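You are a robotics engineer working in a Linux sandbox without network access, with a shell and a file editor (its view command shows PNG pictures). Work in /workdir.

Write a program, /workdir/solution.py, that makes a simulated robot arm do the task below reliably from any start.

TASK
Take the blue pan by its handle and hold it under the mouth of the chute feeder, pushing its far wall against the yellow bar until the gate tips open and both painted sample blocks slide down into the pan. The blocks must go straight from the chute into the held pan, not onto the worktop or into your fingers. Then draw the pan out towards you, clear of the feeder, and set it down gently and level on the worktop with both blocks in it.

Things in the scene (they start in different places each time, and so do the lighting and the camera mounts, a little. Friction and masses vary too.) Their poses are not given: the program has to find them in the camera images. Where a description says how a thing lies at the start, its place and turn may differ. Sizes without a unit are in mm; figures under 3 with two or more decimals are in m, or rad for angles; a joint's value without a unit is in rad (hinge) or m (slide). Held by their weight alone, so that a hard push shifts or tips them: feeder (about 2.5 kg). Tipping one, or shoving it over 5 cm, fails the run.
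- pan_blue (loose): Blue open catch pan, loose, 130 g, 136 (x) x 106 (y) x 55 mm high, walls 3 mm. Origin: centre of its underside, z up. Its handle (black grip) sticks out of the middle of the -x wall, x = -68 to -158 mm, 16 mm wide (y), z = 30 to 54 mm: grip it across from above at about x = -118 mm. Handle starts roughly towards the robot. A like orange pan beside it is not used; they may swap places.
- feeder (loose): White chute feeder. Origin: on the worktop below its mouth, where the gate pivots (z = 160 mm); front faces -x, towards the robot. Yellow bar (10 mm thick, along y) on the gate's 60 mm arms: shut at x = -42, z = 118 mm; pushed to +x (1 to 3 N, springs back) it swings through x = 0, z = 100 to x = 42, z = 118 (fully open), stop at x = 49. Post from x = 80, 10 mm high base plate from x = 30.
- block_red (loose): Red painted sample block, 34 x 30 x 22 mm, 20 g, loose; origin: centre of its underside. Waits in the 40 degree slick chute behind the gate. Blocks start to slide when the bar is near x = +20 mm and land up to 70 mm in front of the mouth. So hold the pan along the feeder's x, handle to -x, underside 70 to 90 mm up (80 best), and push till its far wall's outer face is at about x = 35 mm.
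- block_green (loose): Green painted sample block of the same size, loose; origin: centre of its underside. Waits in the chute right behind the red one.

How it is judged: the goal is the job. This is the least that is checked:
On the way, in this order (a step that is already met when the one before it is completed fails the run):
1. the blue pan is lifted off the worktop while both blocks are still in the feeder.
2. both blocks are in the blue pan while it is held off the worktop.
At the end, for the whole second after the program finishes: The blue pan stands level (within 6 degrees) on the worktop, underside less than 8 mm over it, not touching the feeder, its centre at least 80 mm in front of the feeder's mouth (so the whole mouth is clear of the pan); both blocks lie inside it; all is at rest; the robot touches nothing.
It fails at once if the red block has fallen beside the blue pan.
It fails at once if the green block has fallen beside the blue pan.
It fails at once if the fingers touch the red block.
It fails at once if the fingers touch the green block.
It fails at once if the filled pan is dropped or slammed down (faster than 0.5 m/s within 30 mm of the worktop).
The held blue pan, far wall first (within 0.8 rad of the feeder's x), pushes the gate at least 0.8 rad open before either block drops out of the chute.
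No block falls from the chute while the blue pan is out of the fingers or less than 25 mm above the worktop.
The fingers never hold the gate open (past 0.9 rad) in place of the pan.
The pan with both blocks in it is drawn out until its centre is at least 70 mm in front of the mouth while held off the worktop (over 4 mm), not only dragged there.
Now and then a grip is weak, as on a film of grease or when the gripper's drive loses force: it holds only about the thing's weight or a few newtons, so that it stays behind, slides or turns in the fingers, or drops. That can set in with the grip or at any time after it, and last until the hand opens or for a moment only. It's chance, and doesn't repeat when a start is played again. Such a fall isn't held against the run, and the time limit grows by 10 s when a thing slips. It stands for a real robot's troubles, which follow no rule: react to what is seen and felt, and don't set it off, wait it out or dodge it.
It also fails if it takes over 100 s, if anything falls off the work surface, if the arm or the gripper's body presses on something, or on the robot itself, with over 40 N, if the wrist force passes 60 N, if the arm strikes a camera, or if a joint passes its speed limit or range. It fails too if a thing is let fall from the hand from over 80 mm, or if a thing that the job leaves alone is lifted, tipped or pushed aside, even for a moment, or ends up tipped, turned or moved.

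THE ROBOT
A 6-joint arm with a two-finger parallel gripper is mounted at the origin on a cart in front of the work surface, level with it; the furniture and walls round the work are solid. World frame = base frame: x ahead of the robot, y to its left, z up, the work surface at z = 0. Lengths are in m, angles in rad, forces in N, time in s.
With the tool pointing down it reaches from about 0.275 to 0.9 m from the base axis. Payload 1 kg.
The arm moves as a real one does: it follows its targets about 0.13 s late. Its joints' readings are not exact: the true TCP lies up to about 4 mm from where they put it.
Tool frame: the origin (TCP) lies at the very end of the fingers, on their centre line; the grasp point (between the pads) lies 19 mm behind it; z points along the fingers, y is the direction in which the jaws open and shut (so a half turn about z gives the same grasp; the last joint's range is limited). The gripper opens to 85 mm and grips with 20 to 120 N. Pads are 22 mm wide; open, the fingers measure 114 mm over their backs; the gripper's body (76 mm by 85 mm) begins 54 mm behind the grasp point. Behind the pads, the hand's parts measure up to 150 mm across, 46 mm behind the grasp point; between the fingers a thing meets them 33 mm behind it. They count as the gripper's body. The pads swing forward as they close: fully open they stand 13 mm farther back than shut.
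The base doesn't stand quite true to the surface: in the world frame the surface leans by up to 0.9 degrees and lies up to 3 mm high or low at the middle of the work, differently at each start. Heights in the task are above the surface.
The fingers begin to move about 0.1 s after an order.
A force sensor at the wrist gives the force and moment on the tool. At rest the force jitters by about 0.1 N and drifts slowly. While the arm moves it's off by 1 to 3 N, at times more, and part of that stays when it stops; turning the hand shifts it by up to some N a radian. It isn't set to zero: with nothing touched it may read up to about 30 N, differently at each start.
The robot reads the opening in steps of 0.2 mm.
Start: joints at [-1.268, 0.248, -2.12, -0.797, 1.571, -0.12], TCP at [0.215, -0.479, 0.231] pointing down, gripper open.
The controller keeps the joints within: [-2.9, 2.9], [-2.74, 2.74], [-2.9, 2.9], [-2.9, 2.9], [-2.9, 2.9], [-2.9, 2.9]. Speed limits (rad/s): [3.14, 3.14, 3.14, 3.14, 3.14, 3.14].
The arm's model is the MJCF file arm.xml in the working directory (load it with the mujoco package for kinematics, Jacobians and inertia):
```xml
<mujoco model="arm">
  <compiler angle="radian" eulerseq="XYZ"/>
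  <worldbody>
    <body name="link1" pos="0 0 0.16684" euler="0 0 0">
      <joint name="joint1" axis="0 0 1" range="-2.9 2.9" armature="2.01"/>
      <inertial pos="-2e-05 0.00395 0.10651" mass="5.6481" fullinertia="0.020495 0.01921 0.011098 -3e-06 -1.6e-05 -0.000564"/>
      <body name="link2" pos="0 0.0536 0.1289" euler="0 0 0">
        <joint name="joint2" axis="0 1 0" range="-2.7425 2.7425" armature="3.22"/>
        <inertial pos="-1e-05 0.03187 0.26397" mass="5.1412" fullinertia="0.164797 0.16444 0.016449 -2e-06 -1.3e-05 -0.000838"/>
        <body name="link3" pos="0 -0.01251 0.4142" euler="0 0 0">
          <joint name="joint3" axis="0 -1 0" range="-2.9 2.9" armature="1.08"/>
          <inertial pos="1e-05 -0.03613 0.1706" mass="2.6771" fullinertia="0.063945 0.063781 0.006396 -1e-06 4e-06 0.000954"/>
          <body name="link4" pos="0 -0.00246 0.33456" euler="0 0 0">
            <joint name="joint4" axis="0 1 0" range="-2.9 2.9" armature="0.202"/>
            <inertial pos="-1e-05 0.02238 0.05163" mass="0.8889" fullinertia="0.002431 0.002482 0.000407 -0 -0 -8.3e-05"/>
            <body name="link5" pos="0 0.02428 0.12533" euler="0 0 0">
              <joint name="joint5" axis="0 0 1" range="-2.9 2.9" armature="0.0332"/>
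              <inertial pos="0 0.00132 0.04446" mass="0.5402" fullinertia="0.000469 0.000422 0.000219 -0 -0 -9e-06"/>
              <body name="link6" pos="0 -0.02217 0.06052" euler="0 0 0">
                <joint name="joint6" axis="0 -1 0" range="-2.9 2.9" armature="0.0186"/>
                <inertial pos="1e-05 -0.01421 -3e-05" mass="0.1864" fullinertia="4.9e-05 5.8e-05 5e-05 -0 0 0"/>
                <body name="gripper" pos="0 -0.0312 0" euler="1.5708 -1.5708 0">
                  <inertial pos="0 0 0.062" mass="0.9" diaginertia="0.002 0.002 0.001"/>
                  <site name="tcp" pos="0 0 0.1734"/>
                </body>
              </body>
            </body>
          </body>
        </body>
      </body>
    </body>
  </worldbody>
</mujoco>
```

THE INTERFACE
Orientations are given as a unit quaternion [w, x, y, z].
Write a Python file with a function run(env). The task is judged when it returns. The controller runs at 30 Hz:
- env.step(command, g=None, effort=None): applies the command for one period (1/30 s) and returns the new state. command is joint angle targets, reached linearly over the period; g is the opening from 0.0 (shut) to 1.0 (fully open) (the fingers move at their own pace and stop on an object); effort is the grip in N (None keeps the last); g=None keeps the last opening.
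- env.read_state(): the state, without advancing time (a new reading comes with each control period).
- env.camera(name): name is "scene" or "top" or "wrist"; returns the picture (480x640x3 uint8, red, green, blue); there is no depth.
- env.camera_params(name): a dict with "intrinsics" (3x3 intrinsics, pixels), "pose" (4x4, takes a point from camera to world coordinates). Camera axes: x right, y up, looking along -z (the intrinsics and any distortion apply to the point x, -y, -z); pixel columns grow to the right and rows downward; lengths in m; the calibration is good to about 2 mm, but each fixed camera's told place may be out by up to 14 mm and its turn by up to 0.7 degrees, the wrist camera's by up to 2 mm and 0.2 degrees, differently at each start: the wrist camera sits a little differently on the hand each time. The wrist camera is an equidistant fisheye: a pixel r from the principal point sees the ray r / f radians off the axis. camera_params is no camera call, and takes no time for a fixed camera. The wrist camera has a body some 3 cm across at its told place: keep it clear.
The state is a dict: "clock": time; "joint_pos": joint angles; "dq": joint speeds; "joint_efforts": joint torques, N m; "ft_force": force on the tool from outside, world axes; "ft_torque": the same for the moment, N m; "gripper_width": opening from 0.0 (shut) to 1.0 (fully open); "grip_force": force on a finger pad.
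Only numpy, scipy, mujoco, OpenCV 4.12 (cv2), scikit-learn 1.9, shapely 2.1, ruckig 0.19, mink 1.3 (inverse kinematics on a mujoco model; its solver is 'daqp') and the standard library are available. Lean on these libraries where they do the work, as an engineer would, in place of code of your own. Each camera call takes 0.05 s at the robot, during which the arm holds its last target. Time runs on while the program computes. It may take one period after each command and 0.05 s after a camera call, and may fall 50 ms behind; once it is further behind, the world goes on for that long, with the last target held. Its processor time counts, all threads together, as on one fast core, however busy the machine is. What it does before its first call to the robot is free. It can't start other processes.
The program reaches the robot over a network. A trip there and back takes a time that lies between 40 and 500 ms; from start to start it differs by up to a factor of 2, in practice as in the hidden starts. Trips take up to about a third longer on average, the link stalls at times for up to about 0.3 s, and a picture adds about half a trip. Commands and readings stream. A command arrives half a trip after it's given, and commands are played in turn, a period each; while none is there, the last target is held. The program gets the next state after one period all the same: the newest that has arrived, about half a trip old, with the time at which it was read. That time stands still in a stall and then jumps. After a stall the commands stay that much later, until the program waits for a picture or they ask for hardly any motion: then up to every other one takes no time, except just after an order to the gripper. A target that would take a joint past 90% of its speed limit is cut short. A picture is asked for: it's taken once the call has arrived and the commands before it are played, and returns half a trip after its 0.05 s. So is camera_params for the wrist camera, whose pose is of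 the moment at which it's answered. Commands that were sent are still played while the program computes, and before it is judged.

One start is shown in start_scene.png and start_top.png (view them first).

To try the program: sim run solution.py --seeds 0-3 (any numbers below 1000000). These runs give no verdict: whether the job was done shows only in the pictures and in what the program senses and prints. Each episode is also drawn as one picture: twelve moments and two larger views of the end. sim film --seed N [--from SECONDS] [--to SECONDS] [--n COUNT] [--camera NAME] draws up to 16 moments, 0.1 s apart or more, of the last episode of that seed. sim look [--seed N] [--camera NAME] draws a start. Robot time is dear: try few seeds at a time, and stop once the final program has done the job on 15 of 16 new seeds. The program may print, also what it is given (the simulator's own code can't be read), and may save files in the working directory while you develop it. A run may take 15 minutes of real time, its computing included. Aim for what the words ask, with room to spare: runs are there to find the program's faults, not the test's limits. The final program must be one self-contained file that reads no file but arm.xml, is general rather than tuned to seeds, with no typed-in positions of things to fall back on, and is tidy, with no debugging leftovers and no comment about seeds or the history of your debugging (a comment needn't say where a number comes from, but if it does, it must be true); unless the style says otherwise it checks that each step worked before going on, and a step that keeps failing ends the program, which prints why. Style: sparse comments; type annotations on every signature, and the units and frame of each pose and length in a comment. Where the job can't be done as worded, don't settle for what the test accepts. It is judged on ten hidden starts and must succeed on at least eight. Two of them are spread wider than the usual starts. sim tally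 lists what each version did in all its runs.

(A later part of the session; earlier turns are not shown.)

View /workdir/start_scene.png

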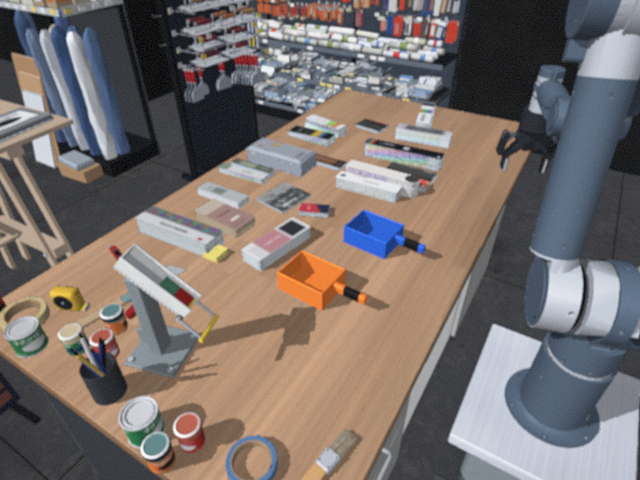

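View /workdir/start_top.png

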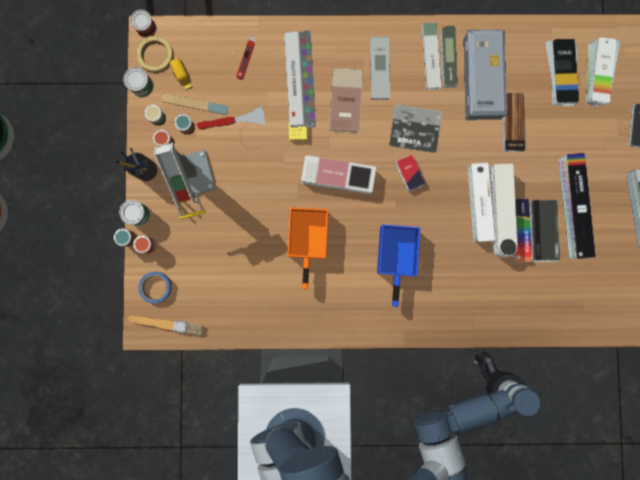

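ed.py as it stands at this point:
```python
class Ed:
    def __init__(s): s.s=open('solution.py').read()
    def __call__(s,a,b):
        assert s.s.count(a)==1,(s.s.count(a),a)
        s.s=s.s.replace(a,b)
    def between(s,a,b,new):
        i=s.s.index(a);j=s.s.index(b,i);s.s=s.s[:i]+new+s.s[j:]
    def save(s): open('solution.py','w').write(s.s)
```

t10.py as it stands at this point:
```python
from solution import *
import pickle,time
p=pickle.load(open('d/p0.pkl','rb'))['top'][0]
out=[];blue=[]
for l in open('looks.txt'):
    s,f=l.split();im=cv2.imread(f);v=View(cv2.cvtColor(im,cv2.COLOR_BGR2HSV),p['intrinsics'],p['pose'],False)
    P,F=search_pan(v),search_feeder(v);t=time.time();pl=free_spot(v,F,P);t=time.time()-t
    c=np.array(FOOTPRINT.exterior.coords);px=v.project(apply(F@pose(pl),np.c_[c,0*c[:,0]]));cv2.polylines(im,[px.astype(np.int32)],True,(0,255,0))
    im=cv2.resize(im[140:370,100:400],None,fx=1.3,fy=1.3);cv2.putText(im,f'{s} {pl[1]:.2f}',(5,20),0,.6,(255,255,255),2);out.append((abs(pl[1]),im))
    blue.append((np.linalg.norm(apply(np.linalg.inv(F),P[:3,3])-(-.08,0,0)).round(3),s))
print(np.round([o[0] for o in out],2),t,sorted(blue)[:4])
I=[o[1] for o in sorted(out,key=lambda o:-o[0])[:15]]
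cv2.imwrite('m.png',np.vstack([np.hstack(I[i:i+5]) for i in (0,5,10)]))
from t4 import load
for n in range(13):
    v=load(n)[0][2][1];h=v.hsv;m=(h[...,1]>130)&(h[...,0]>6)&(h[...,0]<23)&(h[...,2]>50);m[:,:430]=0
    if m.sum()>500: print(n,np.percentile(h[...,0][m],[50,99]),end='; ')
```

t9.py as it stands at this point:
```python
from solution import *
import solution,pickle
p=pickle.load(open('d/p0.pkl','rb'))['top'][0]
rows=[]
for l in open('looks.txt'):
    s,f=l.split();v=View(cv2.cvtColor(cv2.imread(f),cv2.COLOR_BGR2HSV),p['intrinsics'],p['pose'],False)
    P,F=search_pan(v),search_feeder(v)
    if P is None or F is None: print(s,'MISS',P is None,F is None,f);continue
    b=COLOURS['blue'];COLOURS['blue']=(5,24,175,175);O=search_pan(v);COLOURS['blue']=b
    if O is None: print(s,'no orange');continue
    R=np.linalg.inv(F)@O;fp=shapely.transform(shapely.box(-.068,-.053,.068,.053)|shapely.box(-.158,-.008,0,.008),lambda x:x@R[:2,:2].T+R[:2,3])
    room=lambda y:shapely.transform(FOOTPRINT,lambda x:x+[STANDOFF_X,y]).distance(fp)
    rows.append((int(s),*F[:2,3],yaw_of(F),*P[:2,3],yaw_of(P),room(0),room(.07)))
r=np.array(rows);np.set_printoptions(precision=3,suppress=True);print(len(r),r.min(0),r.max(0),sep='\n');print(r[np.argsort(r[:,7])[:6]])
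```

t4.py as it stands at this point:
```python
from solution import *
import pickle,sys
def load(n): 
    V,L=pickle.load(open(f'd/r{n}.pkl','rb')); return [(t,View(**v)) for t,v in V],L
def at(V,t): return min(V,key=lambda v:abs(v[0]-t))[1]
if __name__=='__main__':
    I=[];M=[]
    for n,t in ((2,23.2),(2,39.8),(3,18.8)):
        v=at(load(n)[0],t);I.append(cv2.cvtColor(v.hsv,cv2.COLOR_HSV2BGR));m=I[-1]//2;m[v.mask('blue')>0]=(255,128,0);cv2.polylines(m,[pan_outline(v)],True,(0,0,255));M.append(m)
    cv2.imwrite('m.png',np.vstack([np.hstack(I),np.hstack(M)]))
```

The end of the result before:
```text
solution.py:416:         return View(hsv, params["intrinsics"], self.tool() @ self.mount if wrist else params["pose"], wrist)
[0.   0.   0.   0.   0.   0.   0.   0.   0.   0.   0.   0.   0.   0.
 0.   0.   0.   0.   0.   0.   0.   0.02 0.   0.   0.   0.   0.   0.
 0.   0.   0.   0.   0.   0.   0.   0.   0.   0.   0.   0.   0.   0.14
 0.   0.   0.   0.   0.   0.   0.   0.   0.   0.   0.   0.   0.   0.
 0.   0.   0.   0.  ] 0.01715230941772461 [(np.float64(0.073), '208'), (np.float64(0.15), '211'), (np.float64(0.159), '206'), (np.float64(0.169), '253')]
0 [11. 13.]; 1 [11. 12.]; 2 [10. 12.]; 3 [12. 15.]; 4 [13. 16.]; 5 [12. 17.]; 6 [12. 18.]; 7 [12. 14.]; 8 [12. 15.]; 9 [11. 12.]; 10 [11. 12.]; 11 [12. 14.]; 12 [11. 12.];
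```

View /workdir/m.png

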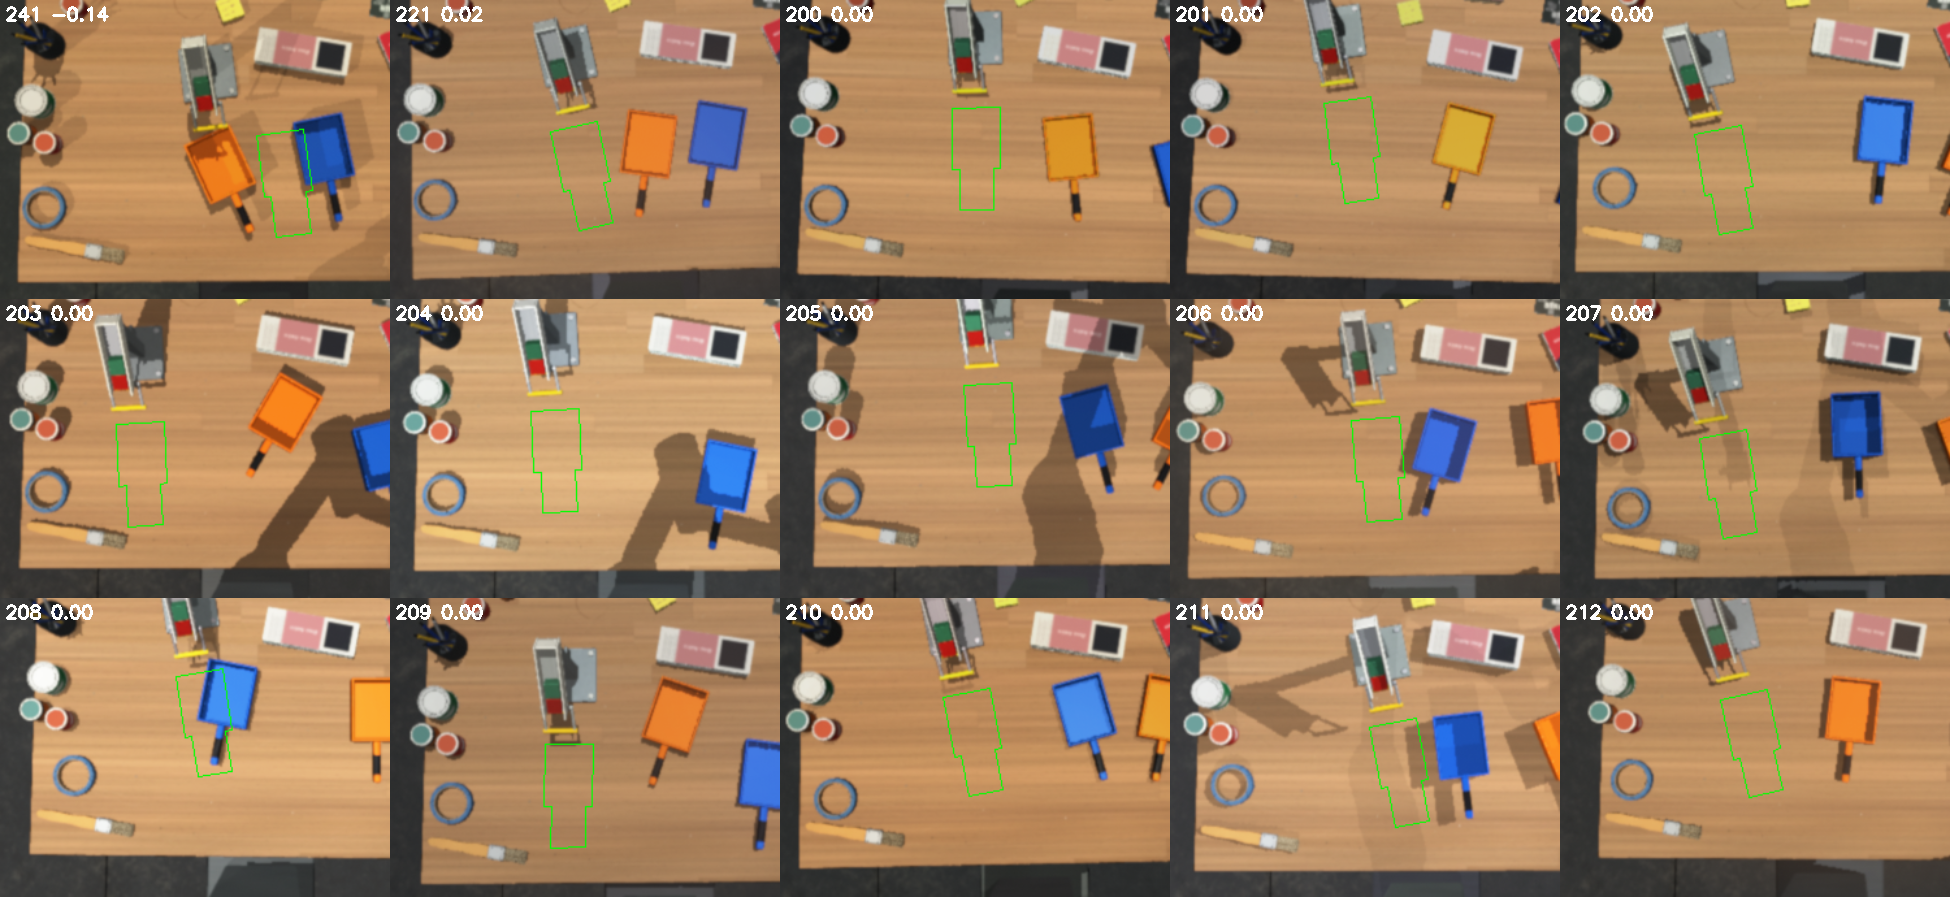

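```bash
cd /workdir; python - <<'E'
from ed import Ed
r=Ed()
r('''        crowding = np.sum(np.clip(1 - gaps / 0.03, 0, 1) ** 2)
''','''        nearness = np.clip(1 - gaps / 0.03, 0, 1)
        crowding = np.sum(nearness ** 2) + 30 * nearness.max(initial=0.0)
''')
r('''        return View(hsv, params["intrinsics"], self.tool() @ self.mount if wrist else params["pose"], wrist)
''','''        camera = self.tool() @ self.mount if wrist else params["pose"]
        return View(hsv, params["intrinsics"], camera, fisheye=wrist)
''')
r('''    "red": (171''','''    "lemon": (25, 38, 125, 100),  # parts the bar from an orange pan in yellowish light
    "red": (171''')
r('view.blobs("yellow", 8):','view.blobs("yellow", 8) + view.blobs("lemon", 8):')
r.save()
E
python t10.py | head -6; python t9.py | head -3; sim run solution.py --seeds 241 & sim run solution.py --seeds 208 & wait
```

```text
[0.   0.   0.   0.   0.   0.   0.   0.   0.   0.   0.   0.   0.   0.
 0.   0.   0.   0.   0.   0.   0.   0.03 0.   0.   0.   0.   0.   0.
 0.   0.   0.   0.   0.   0.   0.   0.   0.   0.   0.   0.   0.   0.15
 0.   0.   0.   0.   0.   0.   0.   0.   0.   0.   0.   0.   0.   0.
 0.   0.   0.   0.  ] 0.03531527519226074 [(np.float64(0.073), '208'), (np.float64(0.15), '211'), (np.float64(0.159), '206'), (np.float64(0.169), '253')]
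0 [11. 13.]; 1 [11. 12.]; 2 [10. 12.]; 3 [12. 15.]; 4 [13. 16.]; 5 [12. 17.]; 6 [12. 18.]; 7 [12. 14.]; 8 [12. 15.]; 9 [11. 12.]; 10 [11. 12.]; 11 [12. 14.]; 12 [11. 12.]; 60
[200.      0.563   0.086   0.002   0.433  -0.401  -0.369   0.      0.   ]
[259.      0.76    0.306   0.306   0.644   0.077   0.326   0.497   0.567]
seed 208: ran (35.95 s)
  peaks (forces smoothed over 0.04 s; joint_speed as a share of its limit): {'wrist_N': 10.16, 'joint_speed': 0.31}
  printed:
    Done: the pan holds both blocks, 133 mm in front of the mouth and 1.1 degrees off level.
seed 241: ran (37.42 s, 0.05 s of it while the program computed)
  peaks (forces smoothed over 0.04 s; joint_speed as a share of its limit): {'wrist_N': 11.64, 'joint_speed': 0.35}
  printed:
    Done: the pan holds both blocks, 134 mm in front of the mouth and 0.9 degrees off level.
seed 241 drawn, picture: /workdir/pics/film_30_241.png
1 run
seed 208 drawn, picture: /workdir/pics/film_31_208.png
1 run
```

View /workdir/pics/film_30_241.png

```bash
cd /workdir; sed -n '1,/^class Job/p' solution.py
```

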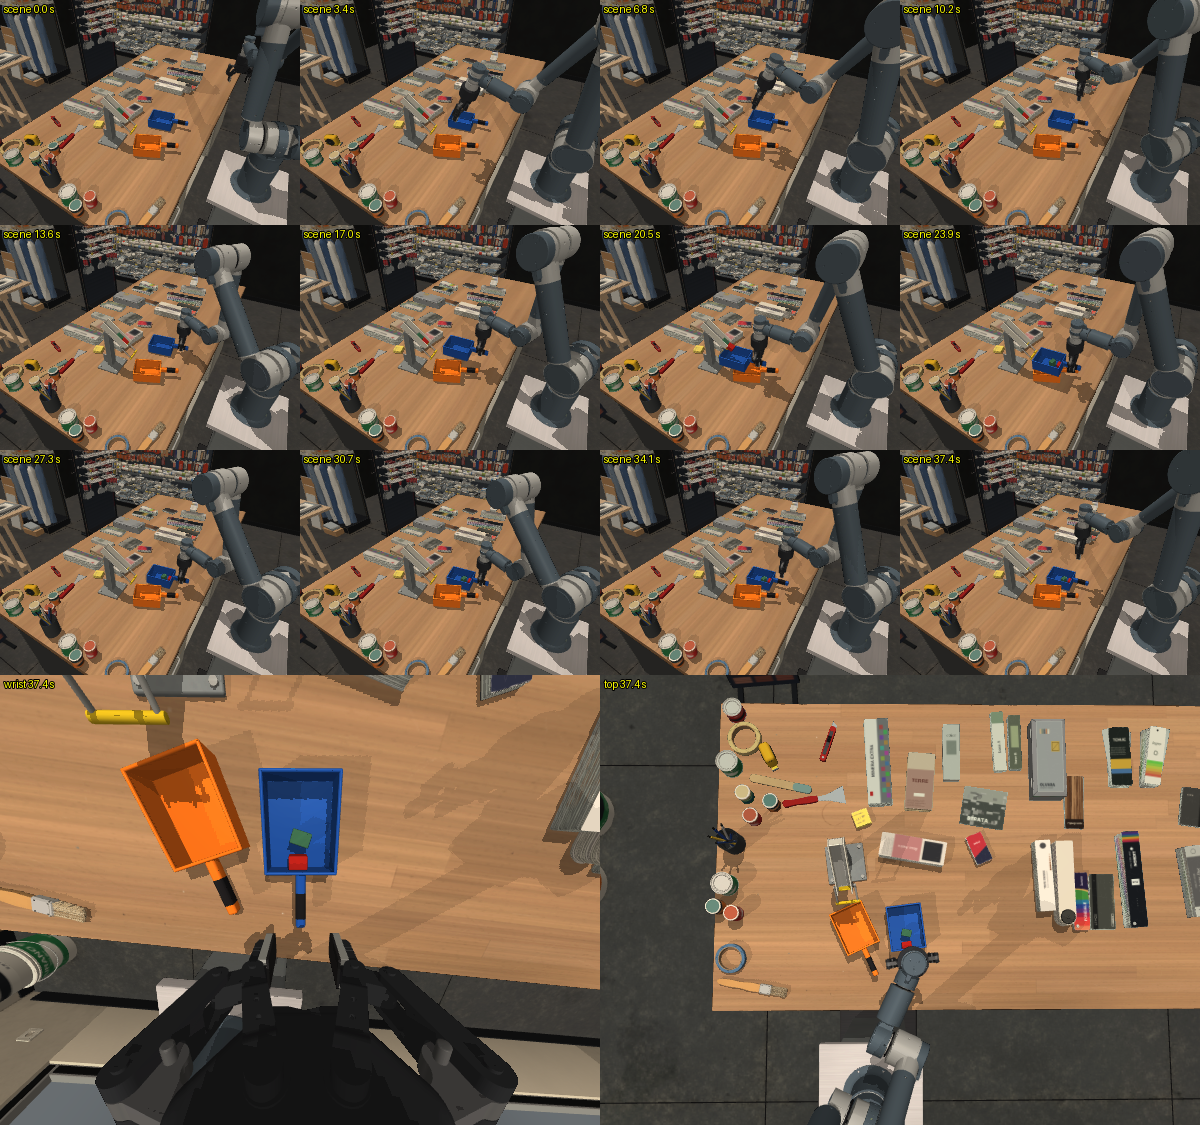

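```text
"""Catch the feeder's two blocks in the blue pan, then set the pan down in front of it.

Lengths are in m, angles in rad, forces in N, times in s. A pose is a 4x4 matrix that takes
points from a thing's own frame to the world (base) frame, unless its comment says otherwise.
"""

import itertools
from collections import deque
from collections.abc import Callable, Sequence
from dataclasses import dataclass
from typing import Any

import cv2
import mink
import mujoco
import numpy as np
import ruckig
import shapely
from scipy.optimize import least_squares
from scipy.spatial.transform import Rotation, Slerp

Array = np.ndarray
Vector = Sequence[float] | Array

PERIOD = 1 / 30
ATTEMPTS = 6

# Corners of the pan's tray and handle: m, pan frame.
TRAY = np.array(list(itertools.product((-0.068, 0.068), (-0.053, 0.053), (0.0, 0.055))))
HANDLE = np.array(list(itertools.product((-0.158, -0.068), (-0.008, 0.008), (0.030, 0.054))))
NOSE = np.array([0.068, 0.0, 0.0])  # foot of the far wall: m, pan frame
GRIP = np.array([-0.118, 0.0, 0.040])  # where the pads go: m, pan frame
GRASP_POINT = np.array([0.0, 0.0, -0.019])  # m, tool frame
# What the pan and the opened fingers cover of the worktop: m, pan frame.
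FOOTPRINT = shapely.box(-0.068, -0.053, 0.068, 0.053) | shapely.box(-0.158, -0.038, 0.0, 0.038)

# The shut gate's bar and the top faces of the waiting blocks: m, feeder frame.
BAR_CENTRE = np.array([-0.042, 0.0, 0.118])
BAR = BAR_CENTRE + [(0.005 * np.cos(a), y, 0.005 * np.sin(a))
                    for a in np.arange(12) * np.pi / 6 for y in (-0.035, 0.035)]
BLOCKS = {"red": np.array([0.002, 0.0, 0.183]), "green": np.array([0.028, 0.0, 0.205])}
# What the bar and the chute overhang, with a margin: m, feeder frame.
OVERHANG = shapely.box(-0.062, -0.05, 0.15, 0.05)

# Places of the pan's origin: m, feeder frame.
STANDOFF_X = -0.135
PUSHED_X = -0.035
BESIDE_Y = 0.16
CARRY_Z = 0.080

LOOK_Z, SEARCH_Z = 0.21, 0.27  # TCP heights to measure the pan and to look for it: m, world frame
UPRIGHT_REACH = 0.335  # nearer to the base axis than this (m), the hand must lean outwards
MAX_LEAN = 0.25  # more would bring the wrist camera close to the chute
NEAR = 0.015  # from within this (m) the open fingers go straight to the grip
OPENING = 0.5  # share of the full opening; narrow enough to pass a neighbouring handle
GRIP_FORCE = 100.0  # N

# Which of x, y, z, yaw, pitch and roll a fit may change.
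FLAT, UPRIGHT, FREE = [0, 1, 3], [0, 1, 2, 3], [0, 1, 2, 3, 4, 5]

# OpenCV hue range, then the least saturation in the top camera and in the paler wrist camera.
COLOURS = {
    "blue": (102, 128, 130, 100),
    "yellow": (21, 38, 125, 100),
    "lemon": (25, 38, 125, 100),  # parts the bar from an orange pan in yellowish light
    "red": (171, 185, 130, 110),
    "green": (52, 88, 55, 40),
}


class Failure(Exception):
    """The job can't go on."""


class Setback(Exception):
    """A step went wrong in a way that a fresh grip may mend."""


def pose(xyz: Vector = (0, 0, 0), yaw: float = 0.0, pitch: float = 0.0, roll: float = 0.0) -> Array:
    """Pose from an origin (m) and angles (rad) in the parent frame."""
    T = np.eye(4)
    T[:3, :3] = Rotation.from_euler("ZYX", [yaw, pitch, roll]).as_matrix()
    T[:3, 3] = xyz
    return T


def apply(T: Array, points: Vector) -> Array:
    return np.asarray(points) @ T[:3, :3].T + T[:3, 3]


def yaw_of(T: Array) -> float:
    return float(np.arctan2(T[1, 0], T[0, 0]))


def tilt_of(T: Array) -> float:
    return float(np.arccos(np.clip(T[2, 2], -1, 1)))


def raised(T: Array, height: float) -> Array:
    """Pose T moved up by a height (m, world frame)."""
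    return pose((0, 0, height)) @ T


def pitched(T: Array, point: Vector, angle: float) -> Array:
    """Pose T turned nose down about a point (m, T's own frame)."""
    return T @ pose(point, pitch=angle) @ pose(-np.asarray(point))


def hand_at(frame: Array, point: Vector, lean: float = 0.0) -> Array:
    """Tool pose with the grasp point at `point` (m, in `frame`), upright or leaning to its +x."""
    return frame @ pose(point, pitch=lean, roll=np.pi) @ pose(-GRASP_POINT)


@dataclass
class View:
    hsv: Array
    intrinsics: Array  # pixels
    camera: Array  # pose of the camera
    fisheye: bool

    def mask(self, colour: str) -> Array:
        low, high, *saturations = COLOURS[colour]
        hue, saturation, value = cv2.split(self.hsv)
        in_range = (hue.astype(np.int16) - low) % 180 <= high - low
        return np.uint8(in_range & (saturation >= saturations[self.fisheye]) & (value >= 28))

    def blobs(self, colour: str, min_area: float) -> list[Array]:
        """Outlines in pixels, largest first."""
        found, _ = cv2.findContours(self.mask(colour), cv2.RETR_EXTERNAL, cv2.CHAIN_APPROX_NONE)
        outlines = [c[:, 0] for c in found if cv2.contourArea(c) >= min_area]
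        return sorted(outlines, key=cv2.contourArea, reverse=True)

    def undistort(self, pixels: Array) -> Array:
        """Pixels to the pinhole image plane at unit depth."""
        p = (pixels - self.intrinsics[:2, 2]) / self.intrinsics[0, 0]
        r = np.linalg.norm(p, axis=-1, keepdims=True) + 1e-9
        return p * np.tan(r) / r if self.fisheye else p

    def flatten(self, points: Array) -> Array:
        """Points (m, world frame) to the pinhole image plane at unit depth."""
        local = apply(np.linalg.inv(self.camera), points)
        return local[..., :2] * (1, -1) / np.maximum(-local[..., 2:], 0.01)

    def project(self, points: Array) -> Array:
        """Points (m, world frame) to pixels."""
        p = self.flatten(points)
        r = np.linalg.norm(p, axis=-1, keepdims=True) + 1e-9
        p = p * np.arctan(r) / r if self.fisheye else p
        return p * self.intrinsics[0, 0] + self.intrinsics[:2, 2]

    def at_height(self, pixels: Array, z: float) -> Array:
        """Points (m, world frame) that the pixels show if they lie at height z."""
        p = self.undistort(pixels)
        rays = np.stack([p[..., 0], -p[..., 1], -np.ones(p.shape[:-1])], -1) @ self.camera[:3, :3].T
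        return self.camera[:3, 3] + rays * (z - self.camera[2, 3]) / rays[..., 2:]

    def inside(self, pixels: Array) -> Array:
        return ((pixels > 1) & (pixels < np.array(self.hsv.shape[1::-1]) - 2)).all(-1)


def fit_outline(parts: list[Array], outlines: list[tuple[View, Array]], guess: Array,
                freedoms: list[int]) -> tuple[Array, float]:
    """Pose at which convex parts (m, own frame) match the outlines, and the share that matches."""
    samples = []
    for view, pixels in outlines:
        pixels = pixels[view.inside(pixels)]
        p = view.undistort(pixels[::max(1, len(pixels) // 120)])
        to_pixels = view.intrinsics[0, 0] / (1 + (p ** 2).sum(1)) ** (0.75 * view.fisheye)
        samples.append((view, p, shapely.points(p), to_pixels))

    def posed(x: Array) -> Array:
        change = np.zeros(6)
        change[freedoms] = x  # in steps of 0.01 m and 0.1 rad, the thing's own frame
        return guess @ pose(0.01 * change[:3], *(0.1 * change[3:]))

    def residuals(x: Array) -> Array:
        T = posed(x)
        errors = []
        for view, p, points, to_pixels in samples:
            shape = shapely.union_all(
                [shapely.multipoints(view.flatten(apply(T, part))).convex_hull for part in parts])
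            side = np.where(shapely.contains_xy(shape, p), -1, 1)
            # An outline's pixel centres lie half a pixel inside the true edge.
            errors.append(side * shapely.distance(shape.boundary, points) * to_pixels + 0.5)
        return np.concatenate(errors)

    x = np.zeros(len(freedoms))
    for loss, scale in (("soft_l1", 4.0), ("cauchy", 1.0)):
        result = least_squares(residuals, x, loss=loss, f_scale=scale, max_nfev=20, ftol=1e-3)
        x = result.x
    return posed(x), float(np.mean(np.abs(result.fun) < 2.0))


def pan_outline(view: View) -> Array | None:
    blobs = view.blobs("blue", 2500 if view.fisheye else 600)
    if not blobs:
        return None
    # Glare or a block in the pan would leave a notch where the picture's edge cuts the pan.
    region = cv2.fillPoly(np.zeros(view.hsv.shape[:2], np.uint8), [blobs[0]], 1)
    cut = np.flatnonzero(region[0])
    if len(cut):
        region[0, cut[0]:cut[-1]] = 1
    return cv2.findContours(region, cv2.RETR_EXTERNAL, cv2.CHAIN_APPROX_NONE)[0][0][:, 0]


def fit_pan(view: View, guesses: list[Array]) -> Array | None:
    """The pan's pose from the best of the guessed poses, or None if none of them fits."""
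    outline = pan_outline(view)
    best, best_share = None, 0.45
    for guess in guesses if outline is not None else []:
        T, share = fit_outline([TRAY, HANDLE], [(view, outline)], guess,
                               FREE if view.fisheye else FLAT)
        if share > best_share:
            best, best_share = T, share
        if best_share > 0.85:
            break
    return best


def search_pan(view: View) -> Array | None:
    """The pose of a pan that stands anywhere in the view."""
    outline = pan_outline(view)
    if outline is None:
        return None
    points = view.at_height(outline, 0.045)[:, :2]  # m, world frame
    centre = np.array(shapely.Polygon(points).centroid.coords[0])
    ahead = centre - points[np.argmax(np.linalg.norm(points - centre, axis=1))]
    yaws = np.arctan2(ahead[1], ahead[0]) + np.array([0, 1, -1, 2, -2, 3, -3, 4]) * np.pi / 4
    return fit_pan(view, [pose([*centre, 0.0], yaw) for yaw in yaws])


def search_feeder(view: View) -> Array | None:
    """Rough pose of the feeder: a yellow bar with the red and green blocks in line behind it."""
    seen = {colour: [view.at_height(b.mean(0), top[2]) for b in view.blobs(colour, 25)]
            for colour, top in BLOCKS.items()}
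    if not all(seen.values()):
        return None
    best, best_error = None, 0.05  # m
    for blob in view.blobs("yellow", 8) + view.blobs("lemon", 8):
        points = view.at_height(blob, BAR_CENTRE[2])
        centre = points.mean(0)
        along = np.linalg.svd(points - centre, full_matrices=False)[2][0]
        for side in (-np.pi / 2, np.pi / 2):
            T = pose(centre, np.arctan2(along[1], along[0]) + side) @ pose(-BAR_CENTRE)
            error = abs(np.ptp(points @ along) - np.ptp(BAR[:, 1])) + sum(
                np.linalg.norm(seen[colour] - apply(T, top), axis=1).min()
                for colour, top in BLOCKS.items())
            if error < best_error:
                best, best_error = T, error
    return best


def fit_feeder(views: list[View], guess: Array) -> Array | None:
    """The feeder's pose from its bar in close views."""
    outlines = []
    for view in views:
        bars = [(view.at_height(blob, BAR_CENTRE[2]), blob) for blob in view.blobs("yellow", 300)]
        bars = [(np.linalg.norm(points.mean(0) - apply(guess, BAR_CENTRE)), blob)
                for points, blob in bars if 0.055 < np.ptp(points @ guess[:3, 1]) < 0.09]  # length, m
        if not bars:
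            return None
        outlines.append((view, min(bars, key=lambda bar: bar[0])[1]))
    centre = np.mean([view.at_height(blob, BAR_CENTRE[2]).mean(0) for view, blob in outlines], 0)
    start = pose(centre, yaw_of(guess)) @ pose(-BAR_CENTRE)
    T, share = fit_outline([BAR], outlines, start, UPRIGHT)
    return pose(T[:3, 3], yaw_of(T)) if share > 0.6 else None


def blocks_in_pan(view: View) -> set[str]:
    outline = pan_outline(view)
    if outline is None:
        return set()
    region = cv2.fillConvexPoly(np.zeros(view.hsv.shape[:2], np.uint8), cv2.convexHull(outline), 1)
    least = 250 if view.fisheye else 12  # pixels
    return {colour for colour in BLOCKS if cv2.countNonZero(view.mask(colour) & region) > least}


def free_spot(top: View, feeder: Array, pan: Array) -> Array:
    """Place (m, feeder frame) for the pan on bare worktop; where it stands now counts as bare."""
    xs, ys = np.arange(-0.27, -0.055, 0.004), np.arange(-0.30, 0.30, 0.004)
    grid = np.stack(np.meshgrid(xs, ys, 0.0), -1)[:, :, 0]  # m, feeder frame
    pixels = top.project(apply(feeder, grid)).astype(np.float32)
    hsv = cv2.remap(top.hsv, pixels, None, cv2.INTER_NEAREST)
    bare = (np.abs(hsv - np.median(hsv, axis=(0, 1)))[..., :2] < (7, 45)).all(-1)
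    things = grid[cv2.morphologyEx(np.uint8(~bare), cv2.MORPH_OPEN, np.ones((2, 2))) > 0]
    in_pan = apply(np.linalg.inv(pan) @ feeder, things)
    things = things[~shapely.contains_xy(FOOTPRINT.buffer(0.025), in_pan[:, :2])]

    def cost(place: Array) -> float:
        """Crowding within 0.03 m of a place (m, feeder frame), plus detour and cramped reach."""
        gaps = shapely.distance(FOOTPRINT, shapely.points((things - place)[:, :2]))
        radius = np.linalg.norm(apply(feeder, place + GRIP)[:2])  # m, from the base axis
        nearness = np.clip(1 - gaps / 0.03, 0, 1)
        crowding = np.sum(nearness ** 2) + 30 * nearness.max(initial=0.0)
        return crowding + 50 * abs(place[1]) + 2000 * max(0.0, UPRIGHT_REACH - 0.04 - radius)

    return min((np.array([STANDOFF_X, y, 0.0]) for y in np.linspace(-0.21, 0.21, 43)), key=cost)


class Robot:
    def __init__(self, env: Any) -> None:
        self.env = env
        self.model = mink.Configuration(mujoco.MjModel.from_xml_path("arm.xml"))
        self.task = mink.FrameTask("tcp", "site", position_cost=1.0, orientation_cost=0.3)
        self.state = env.read_state()
        self.joints = np.array(self.state["joint_pos"])
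        self.forces = deque([self.state["ft_force"]], maxlen=5)
        self.wait(0.3)
        self.params = {name: env.camera_params(name) for name in ("top", "wrist")}
        self.state = env.read_state()
        self.mount = np.linalg.inv(self.tool()) @ self.params["wrist"]["pose"]  # camera in tool frame

    def forward(self, joints: Array) -> Array:
        self.model.update(joints)
        return self.model.get_transform_frame_to_world("tcp", "site").as_matrix()

    def inverse(self, target: Array) -> Array:
        self.model.update(self.joints)
        self.task.set_target(mink.SE3.from_matrix(target))
        for _ in range(20):
            if np.linalg.norm(self.task.compute_error(self.model)) < 2e-5:
                return self.model.q
            velocity = mink.solve_ik(self.model, [self.task], 1.0, "daqp", damping=1e-6)
            self.model.integrate_inplace(velocity, 1.0)
        raise Failure(f"the arm can't reach {target[:3, 3].round(3)}")

    def tool(self) -> Array:
        """Measured pose of the tool."""
        return self.forward(self.state["joint_pos"])

    def target(self) -> Array:
        """Commanded pose of the tool."""
        return self.forward(self.joints)

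    def force(self) -> Array:
        return np.median(self.forces, axis=0)

    def holds_handle(self) -> bool:
        return 0.12 < self.state["gripper_width"] < 0.36

    def step(self, opening: float | None = None, grip: float | None = None) -> None:
        self.state = self.env.step(self.joints, opening, grip)
        self.forces.append(self.state["ft_force"])

    def wait(self, seconds: float) -> None:
        for _ in range(round(seconds / PERIOD)):
            self.step()

    def wait_until(self, done: Callable[[], bool], timeout: float) -> bool:
        for _ in range(round(timeout / PERIOD)):
            if done():
                return True
            self.step()
        return False

    def arrived(self) -> bool:
        return bool(np.abs(self.state["joint_pos"] - self.joints).max() < 1.5e-3)

    def move(self, goal: Array, speed: float, max_force: float = 20.0,
             alarm: Callable[[], bool] = lambda: False, settle: bool = True) -> bool:
        """Take the tool straight to a pose at up to `speed` (m/s); False if it had to stop."""
        start = self.target()
        turns = Rotation.from_matrix([start[:3, :3], goal[:3, :3]])
        between = Slerp([0, 1], turns)
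        length = max(np.linalg.norm(goal[:3, 3] - start[:3, 3]),
                     0.25 * (turns[0].inv() * turns[1]).magnitude(), 1e-6)
        profile = ruckig.Ruckig(1, PERIOD)
        plan, now = ruckig.InputParameter(1), ruckig.OutputParameter(1)
        plan.current_position, plan.target_position = [0.0], [length]
        plan.max_velocity, plan.max_acceleration, plan.max_jerk = [speed], [0.7], [4.0]
        rest, touch, stopped = self.force(), None, False

        def must_stop() -> bool:
            nonlocal touch, stopped
            if touch is None and np.linalg.norm(self.force() - rest) > max_force:
                touch = np.array(self.state["joint_pos"])
            stopped = stopped or touch is not None or alarm()
            return stopped

        result = ruckig.Result.Working
        while result == ruckig.Result.Working:
            result = profile.update(plan, now)
            now.pass_to_input(plan)
            share = float(np.clip(now.new_position[0] / length, 0, 1))
            T = pose(start[:3, 3] + share * (goal[:3, 3] - start[:3, 3]))
            T[:3, :3] = between(share).as_matrix()
            self.joints = self.inverse(T)
            self.step()
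            if must_stop():
                plan.control_interface = ruckig.ControlInterface.Velocity
                plan.max_acceleration, plan.max_jerk = [2.0], [30.0]
        if settle:
            self.wait_until(lambda: must_stop() or self.arrived(), 1.2)
        if touch is not None:  # the readings come late, so the target has run on past the contact
            steps = max(8, int(np.abs(touch - self.joints).max() / (0.5 * PERIOD)))
            for joints in np.linspace(self.joints, touch, steps):
                self.joints = joints
                self.step()
            self.wait(0.5)
        if stopped:
            self.wait_until(self.arrived, 1.2)
        return not stopped

    def open(self) -> None:
        self.step(OPENING)
        if not self.wait_until(lambda: abs(self.state["gripper_width"] - OPENING) < 0.05, 2.5):
            raise Failure("the gripper doesn't open")

    def close(self) -> None:
        self.step(0.0, GRIP_FORCE)
        self.wait_until(lambda: self.state["grip_force"] > 0.8 * GRIP_FORCE, 1.6)
        self.wait(0.15)

    def look(self, name: str = "wrist") -> View:
        hsv = cv2.cvtColor(self.env.camera(name), cv2.COLOR_RGB2HSV)
        self.state = self.env.read_state()
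        params, wrist = self.params[name], name == "wrist"
        camera = self.tool() @ self.mount if wrist else params["pose"]
        return View(hsv, params["intrinsics"], camera, fisheye=wrist)


class Job:
```

```bash
cd /workdir; python -c "
import shapely,numpy as np
from solution import FOOTPRINT
print(shapely.distance(FOOTPRINT, shapely.points(np.zeros((0,2)))), shapely.contains_xy(FOOTPRINT,np.zeros((0,2))))"; sim run solution.py --seeds 300-307 | grep -v 'printed\|drawn'
```

```text
seed 300: ran (43.74 s)
  peaks (forces smoothed over 0.04 s; joint_speed as a share of its limit): {'wrist_N': 11.91, 'joint_speed': 0.37}
    Setback: the grip gave way or the pan ran into something.
    Done: the pan holds both blocks, 134 mm in front of the mouth and 1.1 degrees off level.
seed 301: ran (42.53 s, 1.48 s of it while the program computed)
  peaks (forces smoothed over 0.04 s; joint_speed as a share of its limit): {'wrist_N': 11.49, 'joint_speed': 0.36}
    Stopped: the wrist camera can't make out the blue pan.
seed 302: ran (39.15 s, 0.12 s of it while the program computed)
  peaks (forces smoothed over 0.04 s; joint_speed as a share of its limit): {'wrist_N': 15.57, 'joint_speed': 0.46}
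    Done: the pan holds both blocks, 134 mm in front of the mouth and 1.5 degrees off level.
seed 303: ran (37.8 s)
  peaks (forces smoothed over 0.04 s; joint_speed as a share of its limit): {'wrist_N': 12.0, 'joint_speed': 0.39}
    Done: the pan holds both blocks, 134 mm in front of the mouth and 0.5 degrees off level.
seed 304: ran (42.53 s)
  peaks (forces smoothed over 0.04 s; joint_speed as a share of its limit): {'wrist_N': 12.75, 'joint_speed': 0.39}
    Done: the pan holds both blocks, 135 mm in front of the mouth and 1.1 degrees off level.
seed 305: ran (48.83 s)
  peaks (forces smoothed over 0.04 s; joint_speed as a share of its limit): {'wrist_N': 12.89, 'joint_speed': 0.34}
    Setback: the grip gave way or the pan ran into something.
    Done: the pan holds both blocks, 135 mm in front of the mouth and 0.7 degrees off level.
seed 306: ran (42.58 s)
  peaks (forces smoothed over 0.04 s; joint_speed as a share of its limit): {'wrist_N': 11.01, 'joint_speed': 0.43}
    Setback: the grip gave way or the pan ran into something.
    Done: the pan holds both blocks, 134 mm in front of the mouth and 1.1 degrees off level.
seed 307: ran (38.01 s)
  peaks (forces smoothed over 0.04 s; joint_speed as a share of its limit): {'wrist_N': 13.44, 'joint_speed': 0.38}
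    Done: the pan holds both blocks, 134 mm in front of the mouth and 0.8 degrees off level.
8 run
Traceback (most recent call last):
  File "<string>", line 2, in <module>
    import shapely,numpy as np
ImportError: libstdc++.so.6: cannot open shared object file: No such file or directory
```

```bash
cd /workdir; python -c "
from solution import *
print(shapely.distance(FOOTPRINT, shapely.points(np.zeros((0,2)))), shapely.contains_xy(FOOTPRINT,np.zeros((0,2))))"; cp pics/film_*_301.png f.png; sim run harness.py --seeds 301
```

View /workdir/f.png

```text
[] []
seed 301: ran (42.24 s, 1.05 s of it while the program computed)
  peaks (forces smoothed over 0.04 s; joint_speed as a share of its limit): {'wrist_N': 12.95, 'joint_speed': 0.36}
  printed:
    10.8 locate_pan [ 517.2 -243.1    5.2] [ 6.62  0.67 -7.42] 
    10.8 survey [ 517.2 -243.1    5.2] [ 6.62  0.67 -7.42] F (array([643.3, 234.1,  -4.2]), array([15.27,  0.  ,  0.  ])) park [-0.135  0.     0.005]
    16.9 see_held_pan [ 516.  -238.7   80. ] [ 6.75  0.33 -0.58] grip [-117.1    0.5   44.6] lean 0.00 gf 98
    20.5 see_held_pan [512.7 198.9  75.1] [15.28  0.4   0.81] grip [-117.2    0.6   44.5] lean 0.00 gf 98
    24.6 see_held_pan [609.  224.5  74.2] [15.42  0.69 -0.82] grip [-117.1    0.5   44.6] lean 0.00 gf 98
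    27.5 see_held_pan [512.8 198.8  75. ] [15.31  0.37  0.5 ] grip [-117.2    0.6   44.6] lean 0.00 gf 98
    27.5 fill [512.8 198.8  75. ] [15.31  0.37  0.5 ] 
    34.0 touch_down [513.1 198.5   9.5] [15.27  0.    0.  ] dz 1.2
    40.3 locate_pan [513.1 198.5   0.5] [15.27  0.    0.  ] 
    FAIL the wrist camera can't make out the blue pan
    log 18
seed 301 drawn, picture: /workdir/pics/film_40_301.png
1 run
```

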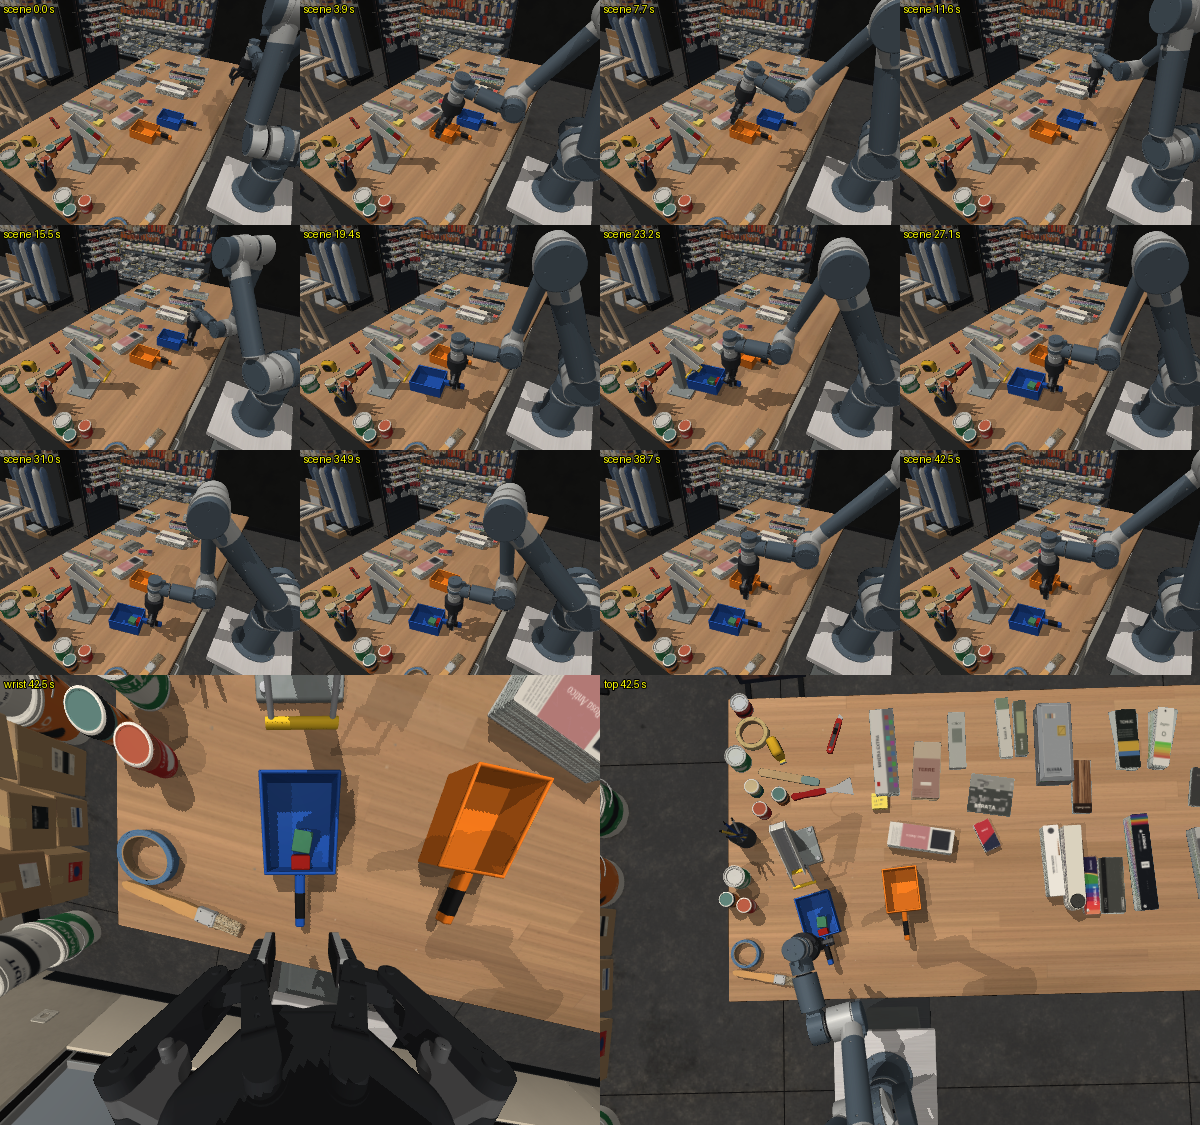

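```bash
cd /workdir; python - <<'E'
from t4 import *
V,_=load(18);I=[];M=[]
for t in (10.8,20.5,40.3):
    v=at(V,t);I.append(cv2.cvtColor(v.hsv,cv2.COLOR_HSV2BGR));m=I[-1]//2;m[v.mask('blue')>0]=(255,128,0);cv2.polylines(m,[pan_outline(v)],True,(0,0,255));M.append(m)
cv2.imwrite('m.png',np.vstack([np.hstack(I),np.hstack(M)]))
print(v.hsv[150,240:400:4].tolist())
E
```

View /workdir/m.png

```text
[[11, 76, 157], [13, 77, 156], [11, 74, 155], [125, 53, 124], [119, 77, 122], [135, 42, 86], [133, 46, 88], [124, 59, 95], [123, 62, 95], [120, 68, 94], [115, 110, 130], [115, 117, 129], [115, 119, 129], [114, 126, 132], [113, 138, 131], [112, 145, 132], [80, 80, 109], [78, 86, 115], [78, 87, 114], [77, 89, 117], [78, 92, 114], [77, 89, 115], [78, 88, 116], [77, 89, 115], [99, 94, 79], [113, 139, 90], [111, 167, 134], [112, 162, 135], [111, 167, 154], [111, 168, 153], [112, 164, 154], [112, 165, 153], [112, 161, 154], [113, 141, 94], [113, 127, 90], [113, 153, 127], [113, 153, 138], [9, 59, 82], [13, 77, 132], [14, 77, 133]]
```

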